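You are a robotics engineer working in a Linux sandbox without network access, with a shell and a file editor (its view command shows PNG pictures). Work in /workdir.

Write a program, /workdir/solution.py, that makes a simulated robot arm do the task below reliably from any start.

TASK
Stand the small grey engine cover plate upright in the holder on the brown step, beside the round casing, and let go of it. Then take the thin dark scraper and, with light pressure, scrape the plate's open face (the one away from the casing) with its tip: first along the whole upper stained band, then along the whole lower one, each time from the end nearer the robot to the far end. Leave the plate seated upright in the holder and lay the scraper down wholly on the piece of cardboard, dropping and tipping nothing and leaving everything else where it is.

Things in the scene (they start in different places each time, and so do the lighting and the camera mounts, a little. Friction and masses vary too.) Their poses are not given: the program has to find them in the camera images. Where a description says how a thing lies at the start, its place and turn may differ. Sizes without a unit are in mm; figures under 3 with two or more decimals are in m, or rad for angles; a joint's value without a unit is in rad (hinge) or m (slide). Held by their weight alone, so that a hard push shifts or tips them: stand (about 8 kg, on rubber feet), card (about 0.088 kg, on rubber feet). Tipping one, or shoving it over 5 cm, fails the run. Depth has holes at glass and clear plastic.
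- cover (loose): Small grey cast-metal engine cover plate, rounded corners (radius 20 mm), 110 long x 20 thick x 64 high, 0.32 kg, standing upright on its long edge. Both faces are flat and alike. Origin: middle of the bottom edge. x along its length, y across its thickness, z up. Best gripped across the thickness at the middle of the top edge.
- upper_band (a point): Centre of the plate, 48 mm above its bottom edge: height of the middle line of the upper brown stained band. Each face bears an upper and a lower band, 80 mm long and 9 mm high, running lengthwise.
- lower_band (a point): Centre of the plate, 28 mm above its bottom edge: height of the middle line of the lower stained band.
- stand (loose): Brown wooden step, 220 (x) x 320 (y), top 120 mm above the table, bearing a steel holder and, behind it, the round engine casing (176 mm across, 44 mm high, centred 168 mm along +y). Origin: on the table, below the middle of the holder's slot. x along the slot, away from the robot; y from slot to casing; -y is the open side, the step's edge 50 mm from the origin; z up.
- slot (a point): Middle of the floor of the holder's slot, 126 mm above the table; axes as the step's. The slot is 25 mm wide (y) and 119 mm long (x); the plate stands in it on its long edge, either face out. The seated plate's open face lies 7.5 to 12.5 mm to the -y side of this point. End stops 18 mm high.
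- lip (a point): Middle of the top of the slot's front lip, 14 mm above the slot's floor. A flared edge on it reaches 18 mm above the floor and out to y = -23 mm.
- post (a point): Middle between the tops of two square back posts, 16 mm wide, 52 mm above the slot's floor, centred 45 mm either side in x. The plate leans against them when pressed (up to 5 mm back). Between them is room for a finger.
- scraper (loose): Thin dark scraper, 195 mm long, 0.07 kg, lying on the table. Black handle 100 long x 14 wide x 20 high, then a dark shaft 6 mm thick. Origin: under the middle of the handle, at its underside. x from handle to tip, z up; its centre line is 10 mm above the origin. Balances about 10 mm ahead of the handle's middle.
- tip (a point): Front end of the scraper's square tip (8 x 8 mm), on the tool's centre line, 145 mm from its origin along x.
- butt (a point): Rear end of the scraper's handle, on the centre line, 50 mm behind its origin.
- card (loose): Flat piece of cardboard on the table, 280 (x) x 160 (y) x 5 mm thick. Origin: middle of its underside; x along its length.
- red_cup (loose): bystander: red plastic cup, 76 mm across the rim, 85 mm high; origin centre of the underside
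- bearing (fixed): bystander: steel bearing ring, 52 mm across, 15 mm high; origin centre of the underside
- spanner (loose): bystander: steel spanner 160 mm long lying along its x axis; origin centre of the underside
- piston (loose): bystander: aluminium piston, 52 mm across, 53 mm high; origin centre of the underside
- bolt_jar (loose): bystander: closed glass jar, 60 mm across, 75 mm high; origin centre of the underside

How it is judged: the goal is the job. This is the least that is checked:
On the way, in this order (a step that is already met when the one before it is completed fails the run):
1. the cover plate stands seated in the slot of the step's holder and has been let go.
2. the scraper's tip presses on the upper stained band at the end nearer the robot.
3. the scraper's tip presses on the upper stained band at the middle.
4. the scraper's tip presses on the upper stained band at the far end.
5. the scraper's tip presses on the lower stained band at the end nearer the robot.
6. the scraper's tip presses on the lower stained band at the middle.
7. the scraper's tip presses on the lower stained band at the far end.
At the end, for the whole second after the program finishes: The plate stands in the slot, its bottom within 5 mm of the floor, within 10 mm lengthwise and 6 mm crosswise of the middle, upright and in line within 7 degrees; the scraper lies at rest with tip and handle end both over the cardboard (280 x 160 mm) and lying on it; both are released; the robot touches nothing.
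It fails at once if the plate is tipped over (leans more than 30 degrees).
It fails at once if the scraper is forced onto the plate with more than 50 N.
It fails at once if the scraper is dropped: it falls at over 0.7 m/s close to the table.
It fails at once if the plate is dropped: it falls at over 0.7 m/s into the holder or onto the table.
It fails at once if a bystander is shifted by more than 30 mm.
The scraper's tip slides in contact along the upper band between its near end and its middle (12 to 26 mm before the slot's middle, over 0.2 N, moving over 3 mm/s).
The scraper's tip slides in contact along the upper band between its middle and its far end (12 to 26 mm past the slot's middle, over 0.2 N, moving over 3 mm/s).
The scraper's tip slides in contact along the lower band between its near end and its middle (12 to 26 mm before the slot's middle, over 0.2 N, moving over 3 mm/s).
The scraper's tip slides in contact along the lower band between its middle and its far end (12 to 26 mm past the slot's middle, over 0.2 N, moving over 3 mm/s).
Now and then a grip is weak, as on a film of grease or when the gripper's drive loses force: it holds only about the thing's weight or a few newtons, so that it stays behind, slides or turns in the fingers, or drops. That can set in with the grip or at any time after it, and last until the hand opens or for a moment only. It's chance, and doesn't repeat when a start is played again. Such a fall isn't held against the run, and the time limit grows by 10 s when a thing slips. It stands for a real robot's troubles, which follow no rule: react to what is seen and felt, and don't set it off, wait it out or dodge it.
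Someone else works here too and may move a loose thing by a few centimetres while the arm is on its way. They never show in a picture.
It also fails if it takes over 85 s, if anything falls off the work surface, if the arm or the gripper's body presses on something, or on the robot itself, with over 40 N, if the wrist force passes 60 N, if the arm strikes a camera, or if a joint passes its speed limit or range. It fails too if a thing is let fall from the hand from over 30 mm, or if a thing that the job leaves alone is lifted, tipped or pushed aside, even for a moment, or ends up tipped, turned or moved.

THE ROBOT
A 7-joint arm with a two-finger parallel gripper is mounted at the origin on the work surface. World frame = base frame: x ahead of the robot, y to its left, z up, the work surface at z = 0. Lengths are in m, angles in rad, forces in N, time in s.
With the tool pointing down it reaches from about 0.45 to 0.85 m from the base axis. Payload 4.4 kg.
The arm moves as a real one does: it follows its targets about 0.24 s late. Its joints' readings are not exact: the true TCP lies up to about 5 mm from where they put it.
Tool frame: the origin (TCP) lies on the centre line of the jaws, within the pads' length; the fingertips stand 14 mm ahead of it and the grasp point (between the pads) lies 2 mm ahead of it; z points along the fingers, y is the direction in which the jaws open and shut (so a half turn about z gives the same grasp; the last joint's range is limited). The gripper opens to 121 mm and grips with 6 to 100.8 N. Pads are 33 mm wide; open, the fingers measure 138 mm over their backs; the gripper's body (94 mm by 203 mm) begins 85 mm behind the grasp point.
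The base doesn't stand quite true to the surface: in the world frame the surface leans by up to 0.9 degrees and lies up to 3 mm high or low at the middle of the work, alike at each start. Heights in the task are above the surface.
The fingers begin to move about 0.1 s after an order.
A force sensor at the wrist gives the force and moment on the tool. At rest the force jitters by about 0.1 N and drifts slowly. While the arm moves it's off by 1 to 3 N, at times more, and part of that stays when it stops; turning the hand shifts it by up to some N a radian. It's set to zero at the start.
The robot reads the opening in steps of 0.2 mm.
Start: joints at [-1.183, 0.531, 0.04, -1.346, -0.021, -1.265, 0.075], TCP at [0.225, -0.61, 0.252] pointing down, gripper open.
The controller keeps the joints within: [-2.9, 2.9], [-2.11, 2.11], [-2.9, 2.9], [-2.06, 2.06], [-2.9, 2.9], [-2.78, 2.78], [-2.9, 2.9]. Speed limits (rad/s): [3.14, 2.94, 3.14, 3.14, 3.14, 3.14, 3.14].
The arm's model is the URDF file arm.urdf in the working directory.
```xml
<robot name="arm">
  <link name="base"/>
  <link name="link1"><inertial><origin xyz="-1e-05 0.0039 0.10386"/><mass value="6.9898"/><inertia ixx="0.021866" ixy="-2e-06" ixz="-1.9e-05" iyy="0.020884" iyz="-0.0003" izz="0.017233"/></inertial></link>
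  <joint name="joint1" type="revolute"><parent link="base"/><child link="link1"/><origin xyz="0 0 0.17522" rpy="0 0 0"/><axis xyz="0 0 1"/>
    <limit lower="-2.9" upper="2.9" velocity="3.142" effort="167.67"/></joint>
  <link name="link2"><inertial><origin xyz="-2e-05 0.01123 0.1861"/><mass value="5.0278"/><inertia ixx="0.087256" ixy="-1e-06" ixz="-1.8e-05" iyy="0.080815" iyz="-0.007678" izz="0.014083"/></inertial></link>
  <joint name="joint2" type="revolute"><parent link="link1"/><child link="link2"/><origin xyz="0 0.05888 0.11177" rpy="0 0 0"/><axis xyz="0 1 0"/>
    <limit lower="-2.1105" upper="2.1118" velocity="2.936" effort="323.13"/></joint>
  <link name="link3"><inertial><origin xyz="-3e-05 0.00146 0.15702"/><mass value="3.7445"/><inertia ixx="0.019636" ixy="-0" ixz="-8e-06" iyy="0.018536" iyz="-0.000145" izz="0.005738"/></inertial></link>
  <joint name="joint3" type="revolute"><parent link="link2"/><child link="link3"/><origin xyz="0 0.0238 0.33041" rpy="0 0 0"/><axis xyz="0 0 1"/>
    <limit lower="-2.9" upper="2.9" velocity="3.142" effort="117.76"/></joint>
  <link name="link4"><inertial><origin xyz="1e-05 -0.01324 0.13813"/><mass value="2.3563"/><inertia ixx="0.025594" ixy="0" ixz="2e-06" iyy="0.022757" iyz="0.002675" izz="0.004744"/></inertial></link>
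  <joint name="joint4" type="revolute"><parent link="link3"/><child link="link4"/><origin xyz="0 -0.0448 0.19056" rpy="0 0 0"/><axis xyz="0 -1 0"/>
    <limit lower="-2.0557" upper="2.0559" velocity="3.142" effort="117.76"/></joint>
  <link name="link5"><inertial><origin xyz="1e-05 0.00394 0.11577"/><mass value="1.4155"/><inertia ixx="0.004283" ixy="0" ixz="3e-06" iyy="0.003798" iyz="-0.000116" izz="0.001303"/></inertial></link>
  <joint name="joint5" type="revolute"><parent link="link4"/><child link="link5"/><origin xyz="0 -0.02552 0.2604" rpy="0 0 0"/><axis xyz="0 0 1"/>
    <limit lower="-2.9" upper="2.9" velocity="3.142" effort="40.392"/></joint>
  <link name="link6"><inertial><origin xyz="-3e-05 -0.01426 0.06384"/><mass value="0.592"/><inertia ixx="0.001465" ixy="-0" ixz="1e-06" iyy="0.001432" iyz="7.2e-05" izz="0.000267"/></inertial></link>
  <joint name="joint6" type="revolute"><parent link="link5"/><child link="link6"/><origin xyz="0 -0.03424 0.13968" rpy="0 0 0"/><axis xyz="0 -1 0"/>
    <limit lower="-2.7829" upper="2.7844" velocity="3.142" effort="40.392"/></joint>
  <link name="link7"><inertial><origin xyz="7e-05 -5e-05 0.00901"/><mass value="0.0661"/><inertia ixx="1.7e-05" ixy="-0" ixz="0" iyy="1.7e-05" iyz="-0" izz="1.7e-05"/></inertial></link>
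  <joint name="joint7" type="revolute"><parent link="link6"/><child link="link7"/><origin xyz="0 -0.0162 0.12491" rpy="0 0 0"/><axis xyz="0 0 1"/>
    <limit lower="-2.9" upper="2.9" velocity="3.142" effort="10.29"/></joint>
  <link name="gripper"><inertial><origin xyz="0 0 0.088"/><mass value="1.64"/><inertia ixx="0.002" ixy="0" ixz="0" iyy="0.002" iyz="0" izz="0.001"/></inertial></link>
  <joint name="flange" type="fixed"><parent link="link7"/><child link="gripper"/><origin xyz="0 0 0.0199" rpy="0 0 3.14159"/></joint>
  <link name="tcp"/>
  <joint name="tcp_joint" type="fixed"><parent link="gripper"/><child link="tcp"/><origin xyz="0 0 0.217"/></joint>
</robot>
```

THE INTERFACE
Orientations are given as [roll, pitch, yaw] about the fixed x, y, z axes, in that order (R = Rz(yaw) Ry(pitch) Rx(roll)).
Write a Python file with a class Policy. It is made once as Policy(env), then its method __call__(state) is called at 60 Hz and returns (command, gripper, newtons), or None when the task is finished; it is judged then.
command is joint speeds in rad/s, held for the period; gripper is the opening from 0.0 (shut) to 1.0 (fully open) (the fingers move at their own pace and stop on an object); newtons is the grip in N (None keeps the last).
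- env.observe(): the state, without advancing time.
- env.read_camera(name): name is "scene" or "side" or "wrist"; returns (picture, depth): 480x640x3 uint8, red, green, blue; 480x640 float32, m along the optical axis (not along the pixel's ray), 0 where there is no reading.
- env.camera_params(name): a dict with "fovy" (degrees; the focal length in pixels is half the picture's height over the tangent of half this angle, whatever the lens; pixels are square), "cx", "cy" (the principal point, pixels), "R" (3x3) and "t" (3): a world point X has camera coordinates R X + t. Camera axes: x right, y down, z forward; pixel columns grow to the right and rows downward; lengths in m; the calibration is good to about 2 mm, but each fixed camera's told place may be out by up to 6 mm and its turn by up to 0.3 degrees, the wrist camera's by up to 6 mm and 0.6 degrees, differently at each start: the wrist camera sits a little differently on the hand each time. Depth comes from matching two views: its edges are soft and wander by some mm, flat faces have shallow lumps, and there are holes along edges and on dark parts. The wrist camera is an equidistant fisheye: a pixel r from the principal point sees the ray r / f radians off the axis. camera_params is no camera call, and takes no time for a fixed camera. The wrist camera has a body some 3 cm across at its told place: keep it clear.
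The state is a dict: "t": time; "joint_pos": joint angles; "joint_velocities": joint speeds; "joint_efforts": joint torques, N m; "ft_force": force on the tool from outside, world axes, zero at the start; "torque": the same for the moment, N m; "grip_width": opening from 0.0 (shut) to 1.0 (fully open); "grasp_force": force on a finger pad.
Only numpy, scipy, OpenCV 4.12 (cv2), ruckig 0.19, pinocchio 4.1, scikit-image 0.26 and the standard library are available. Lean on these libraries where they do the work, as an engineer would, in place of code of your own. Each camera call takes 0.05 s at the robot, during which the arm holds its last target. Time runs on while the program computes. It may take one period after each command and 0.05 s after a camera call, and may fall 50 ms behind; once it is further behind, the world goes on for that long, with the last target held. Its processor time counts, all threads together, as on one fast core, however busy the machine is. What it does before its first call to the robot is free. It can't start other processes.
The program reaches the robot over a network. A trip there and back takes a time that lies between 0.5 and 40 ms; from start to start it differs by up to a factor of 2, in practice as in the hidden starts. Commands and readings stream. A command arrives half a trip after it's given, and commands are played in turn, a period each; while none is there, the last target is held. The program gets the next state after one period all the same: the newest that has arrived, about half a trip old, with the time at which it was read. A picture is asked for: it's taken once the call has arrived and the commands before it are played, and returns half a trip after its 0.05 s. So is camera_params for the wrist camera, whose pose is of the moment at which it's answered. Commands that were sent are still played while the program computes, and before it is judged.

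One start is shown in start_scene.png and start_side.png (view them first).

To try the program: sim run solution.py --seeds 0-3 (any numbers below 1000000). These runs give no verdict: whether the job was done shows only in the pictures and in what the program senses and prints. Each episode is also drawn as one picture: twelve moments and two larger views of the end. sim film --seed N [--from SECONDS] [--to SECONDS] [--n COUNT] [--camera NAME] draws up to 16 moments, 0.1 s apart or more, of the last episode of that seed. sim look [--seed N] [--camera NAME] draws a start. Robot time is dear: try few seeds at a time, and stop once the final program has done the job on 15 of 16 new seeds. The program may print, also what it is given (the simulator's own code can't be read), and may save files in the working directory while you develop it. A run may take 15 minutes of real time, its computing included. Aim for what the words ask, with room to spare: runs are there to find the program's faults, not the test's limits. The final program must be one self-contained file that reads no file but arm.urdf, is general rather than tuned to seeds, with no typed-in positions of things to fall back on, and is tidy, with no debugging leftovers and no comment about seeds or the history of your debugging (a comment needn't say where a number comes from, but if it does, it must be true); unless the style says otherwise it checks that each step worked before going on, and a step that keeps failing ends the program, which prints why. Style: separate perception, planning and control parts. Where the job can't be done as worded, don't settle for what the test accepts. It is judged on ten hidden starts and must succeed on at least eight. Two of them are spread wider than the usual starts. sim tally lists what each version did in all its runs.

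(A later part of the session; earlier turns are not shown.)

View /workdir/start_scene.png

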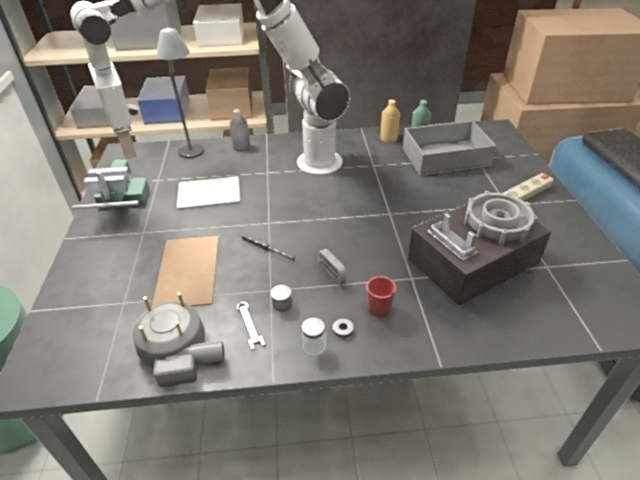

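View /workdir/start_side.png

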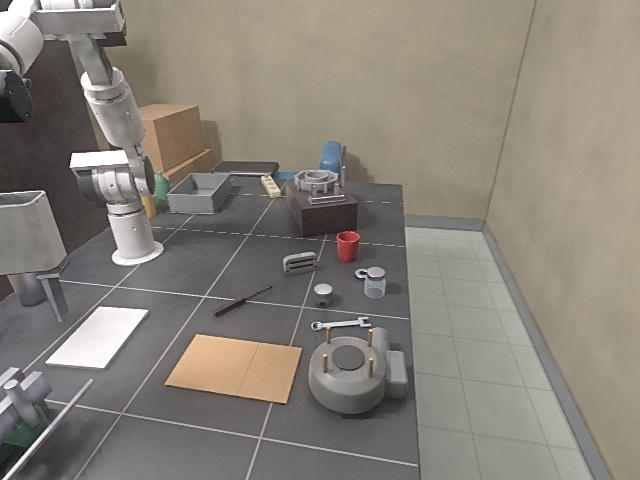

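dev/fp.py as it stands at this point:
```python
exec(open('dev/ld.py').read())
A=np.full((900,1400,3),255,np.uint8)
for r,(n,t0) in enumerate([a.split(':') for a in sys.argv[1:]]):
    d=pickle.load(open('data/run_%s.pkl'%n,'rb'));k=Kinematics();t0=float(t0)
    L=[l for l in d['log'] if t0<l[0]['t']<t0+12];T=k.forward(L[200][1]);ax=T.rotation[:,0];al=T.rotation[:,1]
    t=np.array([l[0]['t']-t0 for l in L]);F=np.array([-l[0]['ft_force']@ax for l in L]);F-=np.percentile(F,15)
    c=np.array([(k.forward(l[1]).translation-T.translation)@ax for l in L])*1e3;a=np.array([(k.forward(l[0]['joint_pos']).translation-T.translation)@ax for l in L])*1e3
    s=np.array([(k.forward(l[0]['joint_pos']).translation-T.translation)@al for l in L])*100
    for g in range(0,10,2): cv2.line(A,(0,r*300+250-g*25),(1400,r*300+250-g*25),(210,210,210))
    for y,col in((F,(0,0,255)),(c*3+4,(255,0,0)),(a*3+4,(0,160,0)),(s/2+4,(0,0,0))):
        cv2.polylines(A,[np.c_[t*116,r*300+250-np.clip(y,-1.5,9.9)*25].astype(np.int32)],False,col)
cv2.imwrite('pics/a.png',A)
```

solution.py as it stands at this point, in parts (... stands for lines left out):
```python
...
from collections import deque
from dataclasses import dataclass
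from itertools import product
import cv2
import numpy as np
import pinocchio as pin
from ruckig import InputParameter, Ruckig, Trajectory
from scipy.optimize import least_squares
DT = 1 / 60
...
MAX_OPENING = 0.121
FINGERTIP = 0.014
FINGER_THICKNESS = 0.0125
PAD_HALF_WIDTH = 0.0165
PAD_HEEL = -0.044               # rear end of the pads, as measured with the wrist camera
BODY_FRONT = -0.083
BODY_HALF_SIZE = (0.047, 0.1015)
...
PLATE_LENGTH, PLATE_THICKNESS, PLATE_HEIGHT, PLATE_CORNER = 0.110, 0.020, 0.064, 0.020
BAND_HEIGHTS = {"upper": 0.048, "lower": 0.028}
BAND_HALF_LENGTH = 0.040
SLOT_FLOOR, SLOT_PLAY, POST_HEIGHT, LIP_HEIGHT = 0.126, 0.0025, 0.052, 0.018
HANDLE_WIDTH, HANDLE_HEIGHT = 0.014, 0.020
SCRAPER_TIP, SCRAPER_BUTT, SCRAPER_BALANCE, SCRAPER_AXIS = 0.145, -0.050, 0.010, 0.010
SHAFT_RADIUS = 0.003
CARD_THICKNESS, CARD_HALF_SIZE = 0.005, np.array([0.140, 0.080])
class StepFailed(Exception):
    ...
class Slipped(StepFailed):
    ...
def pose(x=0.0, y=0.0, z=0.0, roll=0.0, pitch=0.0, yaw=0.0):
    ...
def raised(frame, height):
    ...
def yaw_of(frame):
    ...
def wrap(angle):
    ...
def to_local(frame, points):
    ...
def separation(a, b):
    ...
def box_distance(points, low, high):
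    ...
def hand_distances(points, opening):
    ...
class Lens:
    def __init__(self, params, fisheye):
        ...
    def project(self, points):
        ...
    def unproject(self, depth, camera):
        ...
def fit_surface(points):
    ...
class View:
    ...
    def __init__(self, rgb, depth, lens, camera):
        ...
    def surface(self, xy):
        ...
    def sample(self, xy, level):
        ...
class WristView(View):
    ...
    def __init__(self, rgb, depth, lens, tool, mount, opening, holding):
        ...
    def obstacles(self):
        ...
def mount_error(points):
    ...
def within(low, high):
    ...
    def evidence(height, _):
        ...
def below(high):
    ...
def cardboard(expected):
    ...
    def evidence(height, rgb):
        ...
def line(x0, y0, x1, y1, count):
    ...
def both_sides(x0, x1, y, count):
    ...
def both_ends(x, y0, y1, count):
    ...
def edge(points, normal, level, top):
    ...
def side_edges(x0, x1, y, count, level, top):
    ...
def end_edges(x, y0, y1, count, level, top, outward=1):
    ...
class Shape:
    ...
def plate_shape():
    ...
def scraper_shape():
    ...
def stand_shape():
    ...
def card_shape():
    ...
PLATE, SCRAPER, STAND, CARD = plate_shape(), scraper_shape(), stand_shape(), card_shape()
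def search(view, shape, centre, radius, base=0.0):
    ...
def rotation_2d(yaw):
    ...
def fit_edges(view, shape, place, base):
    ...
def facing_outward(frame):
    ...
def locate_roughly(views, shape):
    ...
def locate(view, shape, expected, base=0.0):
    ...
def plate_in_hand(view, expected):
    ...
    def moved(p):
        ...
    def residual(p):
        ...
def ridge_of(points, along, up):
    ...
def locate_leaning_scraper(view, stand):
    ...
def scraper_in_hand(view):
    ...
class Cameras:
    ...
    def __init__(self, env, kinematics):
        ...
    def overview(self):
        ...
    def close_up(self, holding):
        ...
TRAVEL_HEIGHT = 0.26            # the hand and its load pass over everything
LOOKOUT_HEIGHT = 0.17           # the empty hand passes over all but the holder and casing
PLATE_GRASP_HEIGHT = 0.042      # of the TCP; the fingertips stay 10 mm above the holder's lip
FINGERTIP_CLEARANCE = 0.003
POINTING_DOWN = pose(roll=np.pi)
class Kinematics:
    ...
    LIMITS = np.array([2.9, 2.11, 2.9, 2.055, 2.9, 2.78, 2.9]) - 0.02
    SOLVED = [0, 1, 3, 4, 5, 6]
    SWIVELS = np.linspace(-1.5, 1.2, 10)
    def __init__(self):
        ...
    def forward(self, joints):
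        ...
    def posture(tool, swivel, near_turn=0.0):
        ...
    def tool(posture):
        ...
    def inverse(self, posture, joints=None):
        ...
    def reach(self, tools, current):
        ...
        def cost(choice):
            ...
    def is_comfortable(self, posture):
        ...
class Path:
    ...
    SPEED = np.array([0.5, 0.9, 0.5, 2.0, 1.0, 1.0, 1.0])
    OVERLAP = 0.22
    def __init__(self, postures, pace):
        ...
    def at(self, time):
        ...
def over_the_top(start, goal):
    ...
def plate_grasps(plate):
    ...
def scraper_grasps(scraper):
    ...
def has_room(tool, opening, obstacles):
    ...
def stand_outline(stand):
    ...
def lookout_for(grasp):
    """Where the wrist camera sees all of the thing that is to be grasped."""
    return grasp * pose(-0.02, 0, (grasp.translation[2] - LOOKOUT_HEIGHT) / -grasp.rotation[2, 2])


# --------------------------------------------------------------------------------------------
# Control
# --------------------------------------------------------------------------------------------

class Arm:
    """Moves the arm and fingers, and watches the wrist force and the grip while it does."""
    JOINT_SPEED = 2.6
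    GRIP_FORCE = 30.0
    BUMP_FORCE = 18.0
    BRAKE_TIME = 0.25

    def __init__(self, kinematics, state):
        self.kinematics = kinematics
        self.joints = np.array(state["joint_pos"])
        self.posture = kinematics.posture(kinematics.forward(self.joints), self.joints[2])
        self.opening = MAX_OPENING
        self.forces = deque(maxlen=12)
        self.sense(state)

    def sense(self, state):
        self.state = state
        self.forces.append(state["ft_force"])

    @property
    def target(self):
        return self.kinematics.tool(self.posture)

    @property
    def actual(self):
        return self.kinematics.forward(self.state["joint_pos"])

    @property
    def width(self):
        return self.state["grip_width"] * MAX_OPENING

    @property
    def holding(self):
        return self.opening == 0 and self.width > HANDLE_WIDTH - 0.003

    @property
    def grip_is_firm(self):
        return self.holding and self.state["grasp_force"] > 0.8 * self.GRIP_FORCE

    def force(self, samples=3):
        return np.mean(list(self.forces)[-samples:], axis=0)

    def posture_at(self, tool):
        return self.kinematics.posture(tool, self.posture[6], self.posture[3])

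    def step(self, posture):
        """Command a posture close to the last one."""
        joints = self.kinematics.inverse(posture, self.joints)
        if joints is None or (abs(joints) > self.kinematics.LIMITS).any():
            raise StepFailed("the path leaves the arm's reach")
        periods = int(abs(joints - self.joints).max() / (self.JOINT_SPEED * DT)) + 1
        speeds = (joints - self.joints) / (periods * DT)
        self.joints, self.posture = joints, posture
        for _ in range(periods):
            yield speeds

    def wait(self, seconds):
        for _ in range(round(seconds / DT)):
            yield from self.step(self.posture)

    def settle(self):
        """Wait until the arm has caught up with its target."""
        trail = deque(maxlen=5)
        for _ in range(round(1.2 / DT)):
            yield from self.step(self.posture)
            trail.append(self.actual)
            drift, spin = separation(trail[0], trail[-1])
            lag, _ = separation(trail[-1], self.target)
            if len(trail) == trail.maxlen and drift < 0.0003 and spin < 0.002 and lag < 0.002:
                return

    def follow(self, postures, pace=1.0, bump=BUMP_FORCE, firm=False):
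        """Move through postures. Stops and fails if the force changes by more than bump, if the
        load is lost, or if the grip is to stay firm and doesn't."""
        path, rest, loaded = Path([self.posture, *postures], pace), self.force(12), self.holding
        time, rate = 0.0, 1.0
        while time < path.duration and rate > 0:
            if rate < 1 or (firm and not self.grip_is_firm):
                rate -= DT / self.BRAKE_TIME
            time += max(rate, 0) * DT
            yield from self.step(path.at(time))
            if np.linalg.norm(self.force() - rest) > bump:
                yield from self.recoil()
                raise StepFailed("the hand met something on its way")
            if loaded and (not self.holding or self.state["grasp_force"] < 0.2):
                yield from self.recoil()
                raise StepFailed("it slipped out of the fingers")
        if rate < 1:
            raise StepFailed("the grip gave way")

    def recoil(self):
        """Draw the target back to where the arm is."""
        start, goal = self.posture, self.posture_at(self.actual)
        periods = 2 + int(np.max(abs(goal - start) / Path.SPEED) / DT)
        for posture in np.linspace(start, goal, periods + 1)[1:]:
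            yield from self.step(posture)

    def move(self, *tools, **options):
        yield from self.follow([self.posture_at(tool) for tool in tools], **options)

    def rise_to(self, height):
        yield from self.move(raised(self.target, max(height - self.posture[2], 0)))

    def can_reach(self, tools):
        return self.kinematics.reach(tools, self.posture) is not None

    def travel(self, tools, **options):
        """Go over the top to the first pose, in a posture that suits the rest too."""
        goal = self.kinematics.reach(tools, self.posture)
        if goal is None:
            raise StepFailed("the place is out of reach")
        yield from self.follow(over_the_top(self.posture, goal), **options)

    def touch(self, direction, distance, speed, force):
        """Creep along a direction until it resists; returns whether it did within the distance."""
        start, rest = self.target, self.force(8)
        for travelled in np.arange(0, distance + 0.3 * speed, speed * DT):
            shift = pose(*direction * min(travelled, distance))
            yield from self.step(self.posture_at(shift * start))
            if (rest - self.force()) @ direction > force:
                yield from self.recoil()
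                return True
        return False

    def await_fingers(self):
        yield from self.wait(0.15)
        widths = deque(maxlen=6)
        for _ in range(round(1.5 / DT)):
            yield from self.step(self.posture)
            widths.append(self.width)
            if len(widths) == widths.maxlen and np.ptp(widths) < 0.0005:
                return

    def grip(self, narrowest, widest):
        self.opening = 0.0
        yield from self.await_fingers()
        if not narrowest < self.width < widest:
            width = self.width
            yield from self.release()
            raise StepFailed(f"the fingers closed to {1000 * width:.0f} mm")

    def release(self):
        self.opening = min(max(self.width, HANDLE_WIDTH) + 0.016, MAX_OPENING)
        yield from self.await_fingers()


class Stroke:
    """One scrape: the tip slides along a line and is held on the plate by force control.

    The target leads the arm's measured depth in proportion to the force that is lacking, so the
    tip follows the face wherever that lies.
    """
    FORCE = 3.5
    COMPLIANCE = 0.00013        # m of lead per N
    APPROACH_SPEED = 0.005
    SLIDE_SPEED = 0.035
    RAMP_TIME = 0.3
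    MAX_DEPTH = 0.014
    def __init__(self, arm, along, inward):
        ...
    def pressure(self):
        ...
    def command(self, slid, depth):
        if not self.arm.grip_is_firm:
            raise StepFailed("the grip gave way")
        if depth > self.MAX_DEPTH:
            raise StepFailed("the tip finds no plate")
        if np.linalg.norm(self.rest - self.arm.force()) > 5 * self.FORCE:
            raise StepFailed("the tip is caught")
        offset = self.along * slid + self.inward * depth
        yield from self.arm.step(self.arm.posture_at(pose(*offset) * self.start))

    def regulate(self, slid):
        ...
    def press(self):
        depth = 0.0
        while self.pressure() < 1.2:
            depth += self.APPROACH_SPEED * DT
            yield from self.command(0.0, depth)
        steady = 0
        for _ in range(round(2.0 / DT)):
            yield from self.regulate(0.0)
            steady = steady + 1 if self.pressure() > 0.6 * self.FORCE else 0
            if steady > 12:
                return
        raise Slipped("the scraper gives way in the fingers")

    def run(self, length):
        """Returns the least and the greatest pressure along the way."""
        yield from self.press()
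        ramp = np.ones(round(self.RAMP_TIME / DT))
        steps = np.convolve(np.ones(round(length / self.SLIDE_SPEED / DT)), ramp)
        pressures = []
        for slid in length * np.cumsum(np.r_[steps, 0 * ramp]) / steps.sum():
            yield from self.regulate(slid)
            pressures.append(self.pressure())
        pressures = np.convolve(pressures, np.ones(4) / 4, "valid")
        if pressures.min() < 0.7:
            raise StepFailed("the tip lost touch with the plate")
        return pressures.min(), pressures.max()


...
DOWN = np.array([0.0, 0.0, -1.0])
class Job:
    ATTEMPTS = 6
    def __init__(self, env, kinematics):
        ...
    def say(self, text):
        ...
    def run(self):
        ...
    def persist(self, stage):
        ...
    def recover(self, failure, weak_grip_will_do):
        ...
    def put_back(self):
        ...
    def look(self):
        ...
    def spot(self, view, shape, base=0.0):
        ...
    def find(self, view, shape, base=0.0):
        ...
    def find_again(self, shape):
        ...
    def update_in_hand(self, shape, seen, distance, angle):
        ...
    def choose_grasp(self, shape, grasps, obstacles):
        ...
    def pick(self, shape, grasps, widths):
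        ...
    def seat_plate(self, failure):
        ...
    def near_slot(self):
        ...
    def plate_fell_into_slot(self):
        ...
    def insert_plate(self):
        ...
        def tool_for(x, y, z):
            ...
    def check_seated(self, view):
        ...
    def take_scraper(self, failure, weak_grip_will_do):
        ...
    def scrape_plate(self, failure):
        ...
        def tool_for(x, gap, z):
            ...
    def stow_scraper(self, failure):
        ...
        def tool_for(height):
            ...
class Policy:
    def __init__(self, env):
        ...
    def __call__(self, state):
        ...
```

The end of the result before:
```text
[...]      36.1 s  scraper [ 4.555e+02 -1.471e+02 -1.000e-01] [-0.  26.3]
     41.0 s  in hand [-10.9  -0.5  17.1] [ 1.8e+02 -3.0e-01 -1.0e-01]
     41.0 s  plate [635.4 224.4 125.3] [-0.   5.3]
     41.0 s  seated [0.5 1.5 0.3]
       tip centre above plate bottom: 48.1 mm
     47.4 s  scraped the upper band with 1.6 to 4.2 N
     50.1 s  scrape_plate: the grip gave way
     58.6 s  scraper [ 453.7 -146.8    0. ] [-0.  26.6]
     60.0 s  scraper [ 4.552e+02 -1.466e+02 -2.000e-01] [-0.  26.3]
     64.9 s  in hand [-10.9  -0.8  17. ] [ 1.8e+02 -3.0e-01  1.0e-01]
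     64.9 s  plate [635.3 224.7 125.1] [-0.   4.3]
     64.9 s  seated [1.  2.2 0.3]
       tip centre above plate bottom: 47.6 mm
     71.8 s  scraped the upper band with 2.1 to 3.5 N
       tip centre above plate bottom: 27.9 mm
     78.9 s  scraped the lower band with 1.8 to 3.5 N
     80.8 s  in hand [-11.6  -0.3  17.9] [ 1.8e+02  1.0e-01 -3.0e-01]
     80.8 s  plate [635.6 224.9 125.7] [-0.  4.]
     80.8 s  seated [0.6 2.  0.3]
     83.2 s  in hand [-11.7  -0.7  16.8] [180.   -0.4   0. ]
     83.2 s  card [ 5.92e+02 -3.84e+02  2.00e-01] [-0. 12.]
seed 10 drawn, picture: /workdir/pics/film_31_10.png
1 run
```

```bash
cd /workdir; python3 dev/fp.py 17987049:43 17987049:52.5 17987049:70
```

View /workdir/pics/a.png

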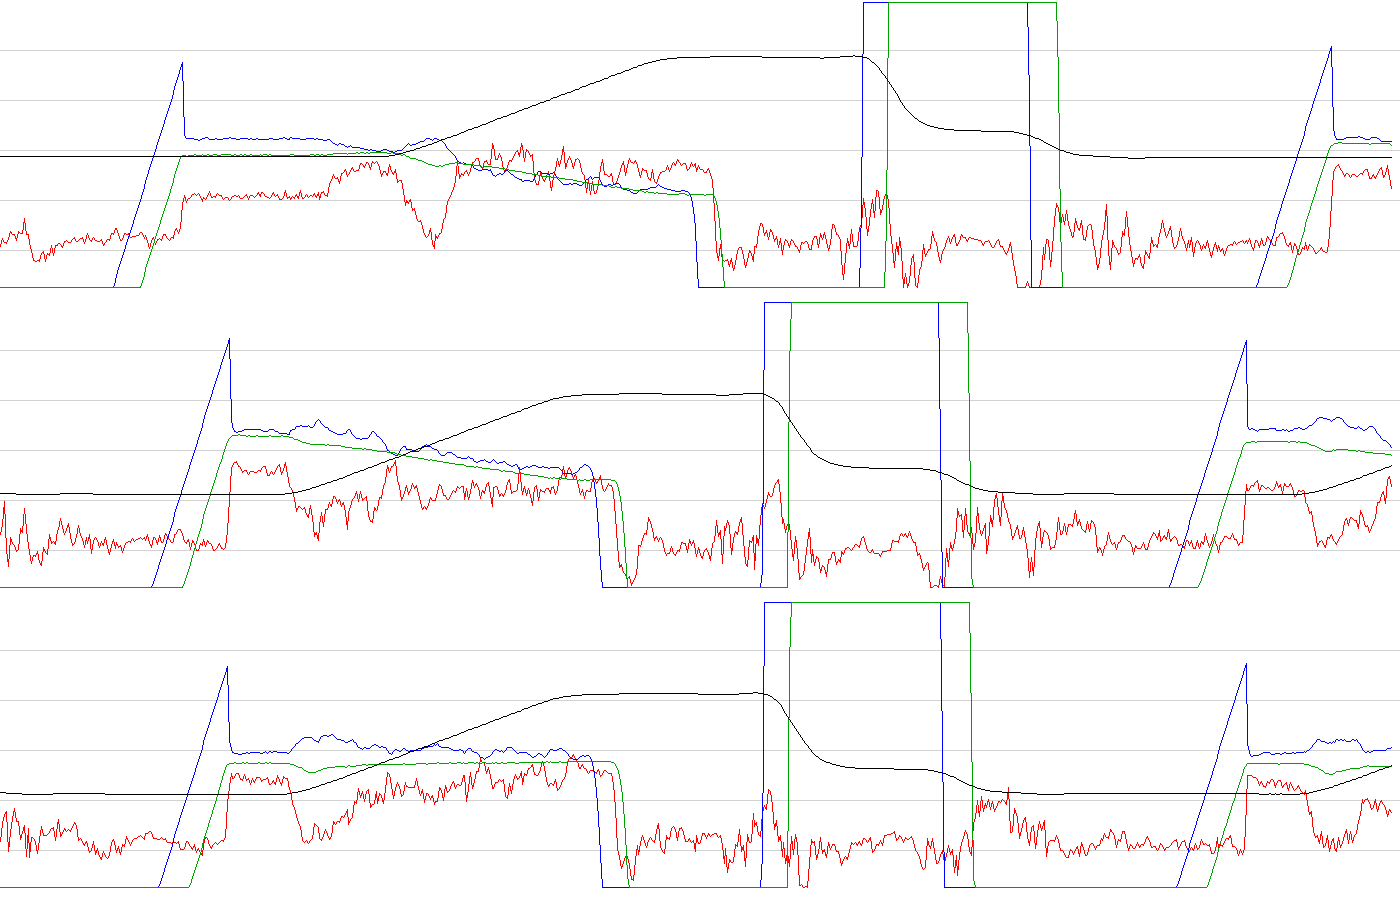

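```bash
cd /workdir; sed -i 's/    FORCE = 3.5/    FORCE = 5.0/; s/COMPLIANCE = 0.00013 /COMPLIANCE = 0.00018 /; s/self.pressure() > 0.6 \* self.FORCE/self.pressure() > 0.5 * self.FORCE/; s/np.ones(4) \/ 4, "valid"/np.ones(6) \/ 6, "valid"/; s/> 5 \* self.FORCE:/> 4 * self.FORCE:/' solution.py; sim run dev/rec.py --seeds 9,11,12,13 | grep -v "step \[\|posts \|floor \|plate \[\|card \[\|in hand"
```

```text
seed 9: ran (52.76 s, 0.53 s of it while the program computed)
  peaks (forces smoothed over 0.04 s; joint_speed as a share of its limit): {'wrist_N': 5.31, 'joint_speed': 0.58}; upsets: ['cover was moved 22 mm at 2.7 s']
  printed:
     18.8 s  seated [0.8 2.4 0.2]
     21.0 s  scraper [456.3  24.3   1.8] [  0.  -38.6]
     23.0 s  scraper [456.6  25.1   2.1] [  0.  -38.7]
     28.2 s  seated [-0.3  1.5  0. ]
       tip centre above plate bottom: 47.5 mm
     34.5 s  scraped the upper band with 2.0 to 5.0 N
       tip centre above plate bottom: 27.4 mm
     41.4 s  scraped the lower band with 3.0 to 5.5 N
     43.4 s  seated [ 1.   1.9 -0.2]
     51.3 s  scraper [ 474.6 -464.4    9.6] [-0.   9.5]
     51.3 s  done
    data/run_18307205.pkl
seed 11: ran (53.28 s, 0.78 s of it while the program computed)
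  peaks (forces smoothed over 0.04 s; joint_speed as a share of its limit): {'wrist_N': 6.98, 'joint_speed': 0.65}
  printed:
     18.9 s  seated [ 1.   2.8 -0.1]
     21.7 s  scraper [ 516.4 -250.1   -1.3] [ -0.  178.7]
     23.4 s  scraper [ 517.1 -250.9   -1.3] [ -0.  178.5]
     29.6 s  seated [-0.6  1.5  0.3]
       tip centre above plate bottom: 48.2 mm
     36.0 s  scraped the upper band with 3.5 to 5.4 N
       tip centre above plate bottom: 28.3 mm
     42.1 s  scraped the lower band with 2.6 to 4.7 N
     44.2 s  seated [-0.2  1.9  0.2]
     51.8 s  scraper [ 352.1 -432.9    4.1] [ 0.  -9.7]
     51.8 s  done
    data/run_18309098.pkl
seed 12: ran (52.16 s, 1.07 s of it while the program computed)
  peaks (forces smoothed over 0.04 s; joint_speed as a share of its limit): {'wrist_N': 11.06, 'joint_speed': 0.61}
  printed:
     19.1 s  seated [1.8 1.5 0.1]
     21.5 s  scraper [ 517.1 -120.3    4.9] [  0.  -16.9]
     23.1 s  scraper [ 517.  -120.2    5.1] [  0.  -16.8]
     27.9 s  seated [0.8 1.5 0. ]
       tip centre above plate bottom: 46.8 mm
     35.3 s  scraped the upper band with 4.0 to 6.4 N
       tip centre above plate bottom: 27.2 mm
     41.5 s  scraped the lower band with 2.6 to 5.6 N
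     43.5 s  seated [0.7 2.1 0.1]
     50.7 s  scraper [ 394.3 -254.1   10.3] [  0.  -11.8]
     50.7 s  done
    data/run_18305356.pkl
seed 13: ran (51.89 s, 0.66 s of it while the program computed)
  peaks (forces smoothed over 0.04 s; joint_speed as a share of its limit): {'wrist_N': 7.33, 'joint_speed': 0.64}; upsets: ['cover was moved 32 mm at 2.4 s']
  printed:
     18.8 s  seated [0.5 2.5 0.4]
     21.2 s  scraper [ 5.490e+02 -1.911e+02 -1.000e-01] [  0.  -77.3]
     22.8 s  scraper [ 5.501e+02 -1.909e+02  2.000e-01] [  0.  -77.5]
     28.1 s  seated [-0.1  1.6  0.3]
       tip centre above plate bottom: 46.4 mm
     34.8 s  scraped the upper band with 2.8 to 6.2 N
       tip centre above plate bottom: 26.8 mm
     40.8 s  scraped the lower band with 2.8 to 5.1 N
     42.7 s  seated [1.2 1.7 0.3]
     50.5 s  scraper [ 377.9 -431.2    5. ] [  0. -12.]
     50.5 s  done
    data/run_18306193.pkl
seed 9 drawn, picture: /workdir/pics/film_35_9.png
seed 11 drawn, picture: /workdir/pics/film_35_11.png
seed 12 drawn, picture: /workdir/pics/film_35_12.png
seed 13 drawn, picture: /workdir/pics/film_35_13.png
4 run
```

```bash
cd /workdir; sed -n '/^def search/,/^class Cameras/p' solution.py; python3 -c "
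exec(open('dev/ld.py').read())
d,k,V=load(17705488);st=pose(.508,.294,yaw=np.radians(22.4));view=V[10]
x, y, _ = np.moveaxis(to_local(st, view.points), -1, 0)
b=((abs(x) > 0.118) | (y < -0.058)) & (np.hypot(x, y) < 0.35)
n,l=cv2.connectedComponents((b & (view.height > 0.012) & (view.height < 0.14)).astype(np.uint8))
for i in np.flatnonzero(np.bincount(l.ravel())[1:]>100)+1:
    p=view.points[l==i].astype(float);print(len(p),p.mean(0),np.ptp(p,axis=0))
    R=pose(pitch=-.66,yaw=2.0).rotation;r=ridge_of(p,R[:,0],R[:,2]);print(((r@R)*1e3)[:,[0,2]].T.round(1))
"
```

```bash
cd /workdir; sed -n '/^class Cameras/,/^# Planning/p;/^# The job/,$p' solution.py
```

```text
def search(view, shape, centre, radius, base=0.0):
    """Best match of a shape within a radius, standing at height base: (score, (x, y, yaw))."""
    cell = 0.004
    reach = max(np.hypot(*patch.T).max() for *_, patches in shape.layers for patch in patches)
    steps = np.arange(-int((radius + reach) / cell) - 2, int((radius + reach) / cell) + 3)
    index = np.dstack(np.meshgrid(steps, steps, indexing="ij"))
    grid = centre + cell * index
    maps = []
    for level, evidence, _ in shape.layers:
        height, rgb = view.sample(grid, base + level)
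        maps.append(evidence(height - base, rgb).astype(np.float32))
    supported = cv2.dilate((maps[0] > 0.5).astype(np.uint8), np.ones((21, 21), np.uint8)) > 0
    places = np.flatnonzero(supported & ~(maps[0] < 0.5) & (index % shape.stride == 0).all(axis=-1)
                            & (cell * np.linalg.norm(index, axis=-1) < radius))
    if not len(places):
        return 0.0, None
    cos, sin = np.cos(shape.yaws)[:, None], np.sin(shape.yaws)[:, None]
    log_score = np.zeros((len(places), len(shape.yaws)), np.float32)
    for evidence, (*_, patches) in zip(maps, shape.layers):
        votes = np.c_[np.nan_to_num(evidence).ravel(), np.isfinite(evidence).ravel()]
        for x, y in (patch.T / cell for patch in patches):
            offsets = np.rint(cos * x - sin * y) * len(steps) + np.rint(sin * x + cos * y)
            tally = sum(votes.take(places[:, None] + offset, axis=0) for offset in offsets.T.astype(int))
            # Hidden probes don't vote; a wholly hidden patch gets a middling score.
            log_score += np.log((tally[..., 0] + 0.15) / (tally[..., 1] + 0.25)) / 3
    place, turn = np.unravel_index(log_score.argmax(), log_score.shape)
    return np.exp(log_score.max()), np.array([*grid.reshape(-1, 2)[places[place]], shape.yaws[turn]])


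def rotation_2d(yaw):
    return np.array([[np.cos(yaw), -np.sin(yaw)], [np.sin(yaw), np.cos(yaw)]])


def fit_edges(view, shape, place, base):
    """Refine (x, y, yaw) on the drops in height at a shape's outline; None if they don't fit."""
    edges = np.vstack(shape.edges)
    level, top = base + edges[:, 4:5], base + edges[:, 5:6]
    for span in (0.014, 0.007, 0.004):
        arms, normals = (edges[:, i:i + 2] @ rotation_2d(place[2]).T for i in (0, 2))
        along = np.arange(-span, span, 0.0004)
        xy = (place[:2] + arms)[:, None] + along[:, None] * normals[:, None]
        height, _ = view.sample(xy, (level + top) / 2)
        peak = np.maximum(height[:, :-1], np.roll(height, 6, axis=1)[:, :-1])
        drop = (height[:, :-1] >= level) & (height[:, 1:] < level) & ~(peak > top + 0.008)
        seen = drop.any(axis=1)
        if seen.sum() < 12:
            return None
        offset = along[np.where(drop, abs(along[:-1]), np.inf).argmin(axis=1)][seen] + 0.0002
        design = np.c_[normals, arms[:, 0] * normals[:, 1] - arms[:, 1] * normals[:, 0]][seen]
        step = least_squares(lambda p: 1000 * (design @ p - offset), np.zeros(3),
                             jac=lambda p: 1000 * design, loss="soft_l1", x_scale="jac").x
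        place = place + step
    fitting = edges[seen][abs(design @ step - offset) < 0.0038]
    held_in_x = np.count_nonzero(fitting[:, 2]) >= 3
    in_view = np.count_nonzero((height < top + 0.008).all(axis=1))
    return place if held_in_x and len(fitting) >= max(0.7 * in_view, 0.25 * len(edges)) else None


def facing_outward(frame):
    """Of the two alike poses of a symmetric thing, the one whose x points away from the robot."""
    return frame if frame.rotation[:2, 0] @ frame.translation[:2] > 0 else frame * pose(yaw=np.pi)


def locate_roughly(views, shape):
    """A thing's pose to within a centimetre or two, anywhere in front of the robot."""
    score, place = max((search(view, shape, np.array([0.6, 0.0]), 0.65) for view in views),
                       key=lambda match: match[0])
    if score < shape.min_score:
        raise StepFailed(f"the {shape.name} is not to be seen")
    found = pose(*place[:2], yaw=place[2])
    return facing_outward(found) if shape.symmetric else found


def locate(view, shape, expected, base=0.0):
    """A thing's pose from close up, within 10 cm of where it is expected; None if it isn't."""
    score, match = search(view, shape, expected.translation[:2], 0.10, base)
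    if score < 0.7 * shape.min_score:
        return None
    if shape.symmetric and np.cos(match[2] - yaw_of(expected)) < 0:
        match[2] += np.pi
    if shape.edges is None:
        return pose(*match[:2], view.surface(match[:2]), yaw=match[2])
    place = fit_edges(view, shape, match, base)
    if place is None:
        place = fit_edges(view, shape, np.r_[expected.translation[:2], yaw_of(expected)], base)
    if place is None:
        return None
    probes, top = shape.top
    height, _ = view.sample((place[:2] + probes @ rotation_2d(place[2]).T)[None], base + top)
    height = height[abs(height - base - top) < 0.010]
    if len(height) < 8:
        return None
    return pose(*place[:2], view.surface(place[:2]) + np.median(height) - top, yaw=place[2])


def plate_in_hand(view, expected):
    """The plate's pose in the tool frame, from its outline between the fingers, or None."""
    points = view.tool_points[abs(view.tool_points[..., 1]) < 0.005]
    points = to_local(expected, points[points[:, 2] > BODY_FRONT + 0.02])
    points = points[(abs(points[:, 0]) < 0.075) & (points[:, 2] > 0.020)][::4].astype(float)
    if len(points) < 60:
        return None
    flat = np.array([PLATE_LENGTH, PLATE_HEIGHT]) / 2 - PLATE_CORNER

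    def moved(p):
        return pose(p[0], 0, p[1] + PLATE_HEIGHT / 2, pitch=p[2])

    def residual(p):
        return 1000 * (box_distance(to_local(moved(p), points)[:, ::2], -flat, flat) - PLATE_CORNER)

    fit = least_squares(residual, np.zeros(3), loss="soft_l1", x_scale=(0.001, 0.001, 0.02))
    if np.mean(abs(fit.fun) < 1.5) < 0.7:
        return None
    return expected * moved(fit.x) * pose(z=-PLATE_HEIGHT / 2)


def ridge_of(points, along, up):
    """The crest of a thin thing: its topmost points in slices 3 mm apart."""
    slices, heights = np.floor(points @ along / 0.003), points @ up
    ridge = []
    for index in np.unique(slices):
        section = slices == index
        crest = points[section & (heights > heights[section].max() - 0.002)]
        if len(crest) >= 3:
            ridge.append(np.median(crest, axis=0))
    ridge = np.array(ridge).reshape(-1, 3)
    gaps = np.flatnonzero(np.linalg.norm(np.diff(ridge, axis=0), axis=1) > 0.012)
    return max(np.split(ridge, gaps + 1), key=len)


def locate_leaning_scraper(view, stand):
    """The pose of a fallen scraper that leans on the step with its tip up, or None."""
    x, y, _ = np.moveaxis(to_local(stand, view.points), -1, 0)
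    beside_step = ((abs(x) > 0.118) | (y < -0.058)) & (np.hypot(x, y) < 0.35)
    _, labels = cv2.connectedComponents(
        (beside_step & (view.height > 0.012) & (view.height < 0.14)).astype(np.uint8))
    for label in np.flatnonzero(np.bincount(labels.ravel())[1:] > 300) + 1:
        points = view.points[labels == label].astype(float)
        along = np.r_[np.linalg.svd(points[:, :2] - points[:, :2].mean(axis=0), False)[2][0], 0]
        if np.polyfit(points @ along, points[:, 2], 1)[0] < 0:
            along = -along
        slope = np.arctan(np.polyfit(points @ along, points[:, 2], 1)[0])
        rough = pose(pitch=-slope, yaw=np.arctan2(along[1], along[0])).rotation
        ridge = ridge_of(points, rough[:, 0], rough[:, 2])
        if len(ridge) < 30 or np.percentile(abs((points - ridge.mean(axis=0)) @ rough[:, 1]), 90) > 0.02:
            continue
        # The crest is a straight line with one step down, where the handle meets the shaft.
        local = ridge @ rough
        fits = {split: np.linalg.lstsq(np.c_[local[:, 0], np.ones(len(local)), local[:, 0] > split],
                                       local[:, 1:], rcond=None) for split in local[10:-8, 0]}
        split = min(fits, key=lambda place: fits[place][1].sum())
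        (gradient, offset, step), misfit = fits[split][:2]
        if -0.010 < step[1] < -0.002 and misfit.sum() / len(local) < 0.002**2:
            crest = pose(split, *(gradient * split + offset),
                         pitch=-np.arctan(gradient[1]), yaw=np.arctan(gradient[0]))
            return pin.SE3(rough, np.zeros(3)) * crest * pose(SCRAPER_BUTT, 0, -HANDLE_HEIGHT)
    return None


def scraper_in_hand(view):
    """The scraper's pose in the tool frame, from its shaft ahead of the fingers, or None."""
    points = view.tool_points
    points = points[(abs(points[..., 1]) < 0.012) & (abs(points[..., 0] - 0.105) < 0.075)
                    & (abs(points[..., 2] - 0.010) < 0.045)].astype(float)
    ridge = ridge_of(points, (1, 0, 0), (0, 0, -1))
    if len(ridge) < 20:
        return None
    shaft = ridge[abs(ridge[-1, 0] - 0.042 - ridge[:, 0]) < 0.028]
    *axis, x, y, z = cv2.fitLine(shaft.astype(np.float32), cv2.DIST_L1, 0, 1e-4, 1e-4).ravel()
    axis = np.sign(axis[0]) * np.array(axis, float)
    crest = pose(x, y, z, roll=np.pi, pitch=-np.arcsin(axis[2]), yaw=np.arctan2(axis[1], axis[0]))
    local = to_local(crest, points[points[:, 0] < ridge[-1, 0] + 0.006])
    on_line = local[np.hypot(local[:, 1], local[:, 2]) < 0.0035, 0]
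    return crest * pose(np.percentile(on_line, 99.5) - SCRAPER_TIP, 0, -SHAFT_RADIUS - SCRAPER_AXIS)


class Cameras:
969 [0.55 0.17 0.06] [0.07 0.13 0.11]
[[-102.8 -101.1  -97.   -94.3  -91.7  -89.2  -86.   -82.8  -79.3  -76.7  -73.8  -70.4  -66.8  -63.8  -61.1  -58.5  -55.9  -53.2  -49.5  -46.4  -43.6  -40.7  -37.9  -34.4  -31.7  -28.8
   -25.5  -22.2  -19.5  -16.3  -13.9  -10.2   -7.6   -5.3   -0.8    1.5    4.5    7.8   10.1   20.    23.5   28.5   31.9   34.3   37.    40.    43.2   46.2   49.7   52.4   56.2   58.9
    61.1   64.    67.6   70.3   72.7]
 [ 100.1  102.   102.5  103.   102.6  104.1  104.   103.3  102.9  103.   103.6  103.2  103.9  103.8  103.6  103.3  102.8  102.8  103.6  102.9  103.8  103.5  105.   103.6  103.6  104.
   104.2  104.8  104.6  104.9  104.8  104.   103.5  102.    94.2   94.7   94.    93.7   92.8   93.9   95.2   95.2   96.    95.7   96.5   96.3   96.5   95.7   94.3   95.8   95.7   95.4
    94.9   95.3   96.5   95.8   96.7]]
```

```text
class Cameras:
    """Takes the pictures. On creation it finds the level frame and the wrist camera's mount."""

    def __init__(self, env, kinematics):
        self.env, self.kinematics = env, kinematics
        params = {name: env.camera_params(name) for name in ("scene", "side", "wrist")}
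        self.lenses = {name: Lens(p, name == "wrist") for name, p in params.items()}
        self.told = {name: pin.SE3(p["R"], p["t"]).inverse() for name, p in params.items()}

        self.mount = kinematics.forward(env.observe()["joint_pos"]).actInv(self.told["wrist"])
        fingers = self.lenses["wrist"].unproject(env.read_camera("wrist")[1], self.mount)
        self.mount = pose(*-mount_error(fingers)) * self.mount

        a, b, c = np.mean([view.plane for view in self.overview()], axis=0)
        kinematics.level = pose(z=c, roll=np.arctan(b), pitch=-np.arctan(a))

    def overview(self):
        return [View(*self.env.read_camera(name), self.lenses[name],
                     self.kinematics.level.actInv(self.told[name])) for name in ("scene", "side")]

    def close_up(self, holding):
        rgb, depth = self.env.read_camera("wrist")
        state = self.env.observe()
        return WristView(rgb, depth, self.lenses["wrist"], self.kinematics.forward(state["joint_pos"]),
                         self.mount, state["grip_width"] * MAX_OPENING, holding)


# --------------------------------------------------------------------------------------------
# Planning
# The job
# --------------------------------------------------------------------------------------------

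DOWN = np.array([0.0, 0.0, -1.0])


class Job:
    ATTEMPTS = 6

    def __init__(self, env, kinematics):
        self.cameras = Cameras(env, kinematics)
        self.arm = Arm(kinematics, env.observe())
        self.poses = {}         # last known pose of each thing
        self.in_hand = None     # pose of the held thing in the tool frame
        self.pick_up = None     # tool pose at which it was taken

    def say(self, text):
        print(f"{self.arm.state['t']:5.1f} s  {text}")

    def run(self):
        views = self.cameras.overview()
        for shape in (PLATE, STAND, SCRAPER, CARD):
            self.poses[shape] = locate_roughly(views, shape)
        yield from self.persist(self.seat_plate)
        yield from self.persist(self.scrape_plate)
        yield from self.persist(self.stow_scraper)
        self.say("done")

    def persist(self, stage):
        """Try a stage until it works. It is told what went wrong the last time."""
        failure = None
        for _ in range(self.ATTEMPTS):
            try:
                return (yield from stage(failure))
            except StepFailed as error:
                self.say(f"{stage.__name__}: {error}")
                failure = error
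        raise StepFailed(f"{stage.__name__} failed {self.ATTEMPTS} times, last because {failure}")

    def recover(self, failure, weak_grip_will_do):
        """Put back a thing that is badly held, and take an empty hand clear."""
        arm = self.arm
        yield from arm.wait(0.25)       # the arm and the fingers come to rest
        if arm.holding:
            if not isinstance(failure, Slipped) and (arm.grip_is_firm or weak_grip_will_do):
                return
            yield from self.put_back()
        if arm.opening == 0:
            yield from arm.release()
        yield from arm.move(arm.target * pose(z=-0.05), pace=0.6)
        yield from arm.rise_to(LOOKOUT_HEIGHT)

    def put_back(self):
        """Gently lower the held thing where it was taken from."""
        arm = self.arm
        if separation(arm.target, self.pick_up)[0] > 0.03:
            yield from arm.travel([self.pick_up * pose(z=-0.02), self.pick_up], pace=0.6)
        way = self.pick_up.translation - arm.target.translation
        distance = np.linalg.norm(way)
        if distance > 0.001:
            yield from arm.settle()
            yield from arm.touch(way / distance, distance, 0.010, 4.0)

    # Looking

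    def look(self):
        yield from self.arm.settle()
        return self.cameras.close_up(self.arm.holding)

    def spot(self, view, shape, base=0.0):
        found = locate(view, shape, self.poses[shape], base)
        if found is None and shape is SCRAPER:
            return locate_leaning_scraper(view, self.poses[STAND])
        return found

    def find(self, view, shape, base=0.0):
        found = self.spot(view, shape, base)
        if found is None:
            raise StepFailed(f"the {shape.name} is not where it was")
        self.poses[shape] = found
        self.say(f"{shape.name} {np.round(1000*found.translation,1)} {np.degrees(pin.rpy.matrixToRpy(found.rotation)).round(1)[1:]}")  # DEBUG
        return found

    def find_again(self, shape):
        """Look for a thing below the hand, and failing that all over the table."""
        found = self.spot((yield from self.look()), shape)
        if found is None:
            yield from self.arm.rise_to(TRAVEL_HEIGHT + 0.06)
            view = yield from self.look()
            found = self.spot(view, shape)
            if found is None:
                found = locate_roughly([view, *self.cameras.overview()], shape)
        self.poses[shape] = found

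    def update_in_hand(self, shape, seen, distance, angle):
        """Take over a new in-hand pose; it has slipped if that differs by more than allowed."""
        if seen is None:
            raise Slipped(f"the {shape.name} is not in the hand as it should be")
        self.say(f"in hand {np.round(1000*seen.translation,1)} {np.degrees(pin.rpy.matrixToRpy(seen.rotation)).round(1)}")  # DEBUG
        moved, turned = separation(self.in_hand, seen)
        self.in_hand = seen
        if moved > distance or turned > angle:
            raise Slipped(f"the {shape.name} has moved {1000 * moved:.0f} mm and turned "
                          f"{np.degrees(turned):.0f} degrees in the fingers")

    # Taking things

    def choose_grasp(self, shape, grasps, obstacles):
        for tool, opening in grasps(self.poses[shape]):
            if has_room(tool, opening, obstacles) and self.arm.can_reach([lookout_for(tool), tool]):
                return tool, opening
        raise StepFailed(f"the hand can't get at the {shape.name}")

    def pick(self, shape, grasps, widths):
        """Grip a thing, after looking again and again until it stays where it was seen."""
        arm = self.arm
        tall = np.empty((0, 3))
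        try:
            tool, arm.opening = self.choose_grasp(shape, grasps, stand_outline(self.poses[STAND]))
        except StepFailed:      # the rough poses may overstate how tight it is
            tool, arm.opening = self.choose_grasp(shape, grasps, tall)
        lookout = lookout_for(tool)
        distance, angle = separation(arm.target, lookout)
        if distance > 0.05 or angle > 0.5:
            yield from arm.travel([lookout, tool])
        for _ in range(5):
            view = yield from self.look()
            thing = self.find(view, shape)
            obstacles = np.r_[tall, view.obstacles()]
            tall = obstacles[obstacles[:, 2] > PLATE_HEIGHT + 0.015]
            tool, opening = self.choose_grasp(shape, grasps, obstacles)
            ready = tool * pose(z=-0.06)
            distance, angle = separation(arm.target, ready)
            if distance < 0.005 and angle < 0.06 and opening == arm.opening:
                break
            arm.opening = opening
            yield from arm.travel([ready, tool], pace=0.8)
        else:
            raise StepFailed(f"the {shape.name} keeps moving")
        yield from arm.move(ready, tool, pace=0.3, bump=8.0)
        yield from arm.settle()
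        yield from arm.grip(*widths)
        self.pick_up = arm.target
        x, _, z = arm.actual.actInv(thing).translation
        self.in_hand = pose(x, 0, z, roll=np.pi)

    # The plate

    def seat_plate(self, failure):
        arm = self.arm
        if failure:
            yield from self.recover(failure, weak_grip_will_do=self.near_slot())
        if failure and not arm.holding:
            if (yield from self.plate_fell_into_slot()):
                return
            yield from self.find_again(PLATE)
        if not arm.holding:
            yield from self.pick(PLATE, plate_grasps,
                                 (PLATE_THICKNESS - 0.003, PLATE_THICKNESS + 0.003))
            yield from arm.move(raised(arm.target, 0.012), pace=0.4, firm=True)
            view = yield from self.look()
            self.update_in_hand(PLATE, plate_in_hand(view, self.in_hand), 0.004, 0.05)
        yield from self.insert_plate()
        self.check_seated((yield from self.look()))

    def near_slot(self):
        x, y, z = self.poses[STAND].actInv(self.arm.target).translation
        return np.hypot(x, y) < 0.12 and z > SLOT_FLOOR

    def plate_fell_into_slot(self):
        if not self.near_slot():
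            return False
        yield from self.arm.travel([self.poses[STAND] * pose(-0.04, 0, TRAVEL_HEIGHT) * POINTING_DOWN])
        try:
            self.check_seated((yield from self.look()))
        except StepFailed:
            return False
        return True

    def insert_plate(self):
        arm = self.arm

        def tool_for(x, y, z):
            return self.poses[STAND] * pose(x, y, SLOT_FLOOR + z) * self.in_hand.inverse()

        clear = POST_HEIGHT + 0.012
        yield from arm.travel([tool_for(-0.06, -0.03, clear + 0.025), tool_for(0, 0, 0)],
                              pace=0.7, firm=arm.grip_is_firm)
        for _ in range(5):
            view = yield from self.look()
            self.update_in_hand(PLATE, plate_in_hand(view, self.in_hand), 0.025, 0.3)
            self.find(view, STAND)
            ready = tool_for(0, -0.002, clear)
            distance, angle = separation(arm.target, ready)
            if distance < 0.005 and angle < 0.04:
                break
            yield from arm.move(ready, pace=0.6)
        else:
            raise Slipped("the plate and the slot don't come into line")

        yield from arm.move(ready, tool_for(0, -0.002, LIP_HEIGHT + 0.002), pace=0.1, bump=8.0)
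        yield from arm.move(tool_for(0, -0.0005, 0.003), pace=0.035, bump=6.0)
        yield from arm.settle()
        toward_posts = self.poses[STAND].rotation[:, 1]
        if not (yield from arm.touch(toward_posts, SLOT_PLAY + 0.004, 0.005, 1.5)):
            raise StepFailed("the plate finds no posts")
        self.say(f"posts {np.round(1000*self.poses[STAND].actInv(arm.target*self.in_hand).translation,1)}")  # DEBUG
        yield from arm.touch(DOWN, 0.007, 0.005, 3.0)
        self.say(f"floor {np.round(1000*self.poses[STAND].actInv(arm.target*self.in_hand).translation,1)}")  # DEBUG
        yield from arm.release()
        yield from arm.move(raised(arm.target, 0.05), tool_for(-0.04, 0, 0.09), pace=0.7)

    def check_seated(self, view):
        slot = raised(self.find(view, STAND), SLOT_FLOOR)
        self.poses[PLATE] = slot
        offset = slot.actInv(self.find(view, PLATE, SLOT_FLOOR))
        self.say(f"seated {np.round(1000*offset.translation,1)}")  # DEBUG
        if (abs(offset.translation) > [0.008, 0.005, 0.003]).any() or abs(yaw_of(offset)) > 0.08:
            raise StepFailed("the plate is not seated")

    # The scraper

    def take_scraper(self, failure, weak_grip_will_do):
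        if failure:
            yield from self.recover(failure, weak_grip_will_do)
        if self.arm.holding:
            return
        if failure:
            yield from self.find_again(SCRAPER)
        yield from self.pick(SCRAPER, scraper_grasps, (HANDLE_WIDTH - 0.003, HANDLE_HEIGHT + 0.003))
        yield from self.arm.move(self.arm.target * pose(z=-0.03), pace=0.5, firm=True)

    def scrape_plate(self, failure):
        arm = self.arm
        near, far = -BAND_HALF_LENGTH, BAND_HALF_LENGTH

        def tool_for(x, gap, z):
            tip = self.poses[PLATE] * pose(x, -PLATE_THICKNESS / 2 - gap, z, lean, 0, np.pi / 2)
            return tip * (self.in_hand * pose(SCRAPER_TIP, 0, SCRAPER_AXIS)).inverse()

        yield from self.take_scraper(failure, weak_grip_will_do=False)
        for lean in np.radians([0, 10, -10, 20, -20]):
            key_poses = [tool_for(x, gap, z) for x in (near, far)
                         for gap, z in ((-0.05, 0.135), (0.025, BAND_HEIGHTS["lower"]))]
            if arm.can_reach(key_poses):
                break
        yield from arm.travel([tool_for(-0.02, -0.05, 0.135), *key_poses], firm=True)
        view = yield from self.look()
        self.update_in_hand(SCRAPER, scraper_in_hand(view), 0.010, 0.12)
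        self.check_seated(view)
        self.poses[PLATE].rotation = self.poses[STAND].rotation     # the posts line it up
        along, inward = self.poses[PLATE].rotation[:, :2].T

        yield from arm.move(tool_for(near, 0.02, 0.12), tool_for(near, 0.015, BAND_HEIGHTS["upper"]),
                            pace=0.6, firm=True)
        for name, height in BAND_HEIGHTS.items():
            yield from arm.move(tool_for(near, 0.012, height), tool_for(near, 0.0035, height), pace=0.5)
            yield from arm.settle()
            yield from arm.wait(0.15)
            try:
                least, most = yield from Stroke(arm, along, inward).run(far - near)
            except StepFailed:
                yield from arm.move(pose(*-0.025 * inward) * arm.target, pace=0.5, bump=40.0)
                raise
            self.say(f"scraped the {name} band with {least:.1f} to {most:.1f} N")
            yield from arm.move(tool_for(far, 0.012, height), pace=0.5)

        yield from arm.move(tool_for(far, 0.02, 0.12), tool_for(0.02, -0.05, 0.135))
        view = yield from self.look()
        tip = pose(SCRAPER_TIP, 0, SCRAPER_AXIS)
        before = self.in_hand * tip
        self.update_in_hand(SCRAPER, scraper_in_hand(view), 0.020, 0.12)
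        if abs(before.actInv(self.in_hand * tip).translation[2]) > 0.003:
            raise Slipped("the tip may have strayed from the bands")
        self.check_seated(view)

    def stow_scraper(self, failure):
        arm = self.arm

        def tool_for(height):
            middle = (SCRAPER_TIP + SCRAPER_BUTT) / 2
            return self.poses[CARD] * pose(-middle, 0, CARD_THICKNESS + height) * self.in_hand.inverse()

        yield from self.take_scraper(failure, weak_grip_will_do=True)
        yield from arm.travel([tool_for(0.2), tool_for(0)], pace=1.0 if arm.grip_is_firm else 0.6,
                              firm=arm.grip_is_firm)
        view = yield from self.look()
        self.update_in_hand(SCRAPER, scraper_in_hand(view), 0.020, 0.25)
        self.find(view, CARD)
        yield from arm.move(tool_for(0.1), tool_for(0.005), pace=0.6)
        yield from arm.settle()
        yield from arm.touch(DOWN, 0.008, 0.005, 1.5)
        self.say(f"card {np.round(1000*self.poses[CARD].actInv(arm.target*self.in_hand).translation,1)}")  # DEBUG
        self.poses[SCRAPER] = arm.target * self.in_hand
        yield from arm.release()
        yield from arm.rise_to(LOOKOUT_HEIGHT)

        view = yield from self.look()
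        on_card = self.find(view, CARD).actInv(self.find(view, SCRAPER, CARD_THICKNESS))
        for end in (SCRAPER_TIP, SCRAPER_BUTT):
            if (abs((on_card * pose(end)).translation[:2]) > CARD_HALF_SIZE - 0.01).any():
                raise StepFailed("the scraper is not wholly on the card")


class Policy:
    def __init__(self, env):
        cv2.setNumThreads(1)
        self.job = Job(env, Kinematics())
        self.commands = self.job.run()

    def __call__(self, state):
        arm = self.job.arm
        arm.sense(state)
        try:
            speeds = next(self.commands, None)
        except StepFailed as failure:
            self.job.say(f"giving up: {failure}")
            return None
        return None if speeds is None else (speeds, arm.opening / MAX_OPENING, arm.GRIP_FORCE)
```

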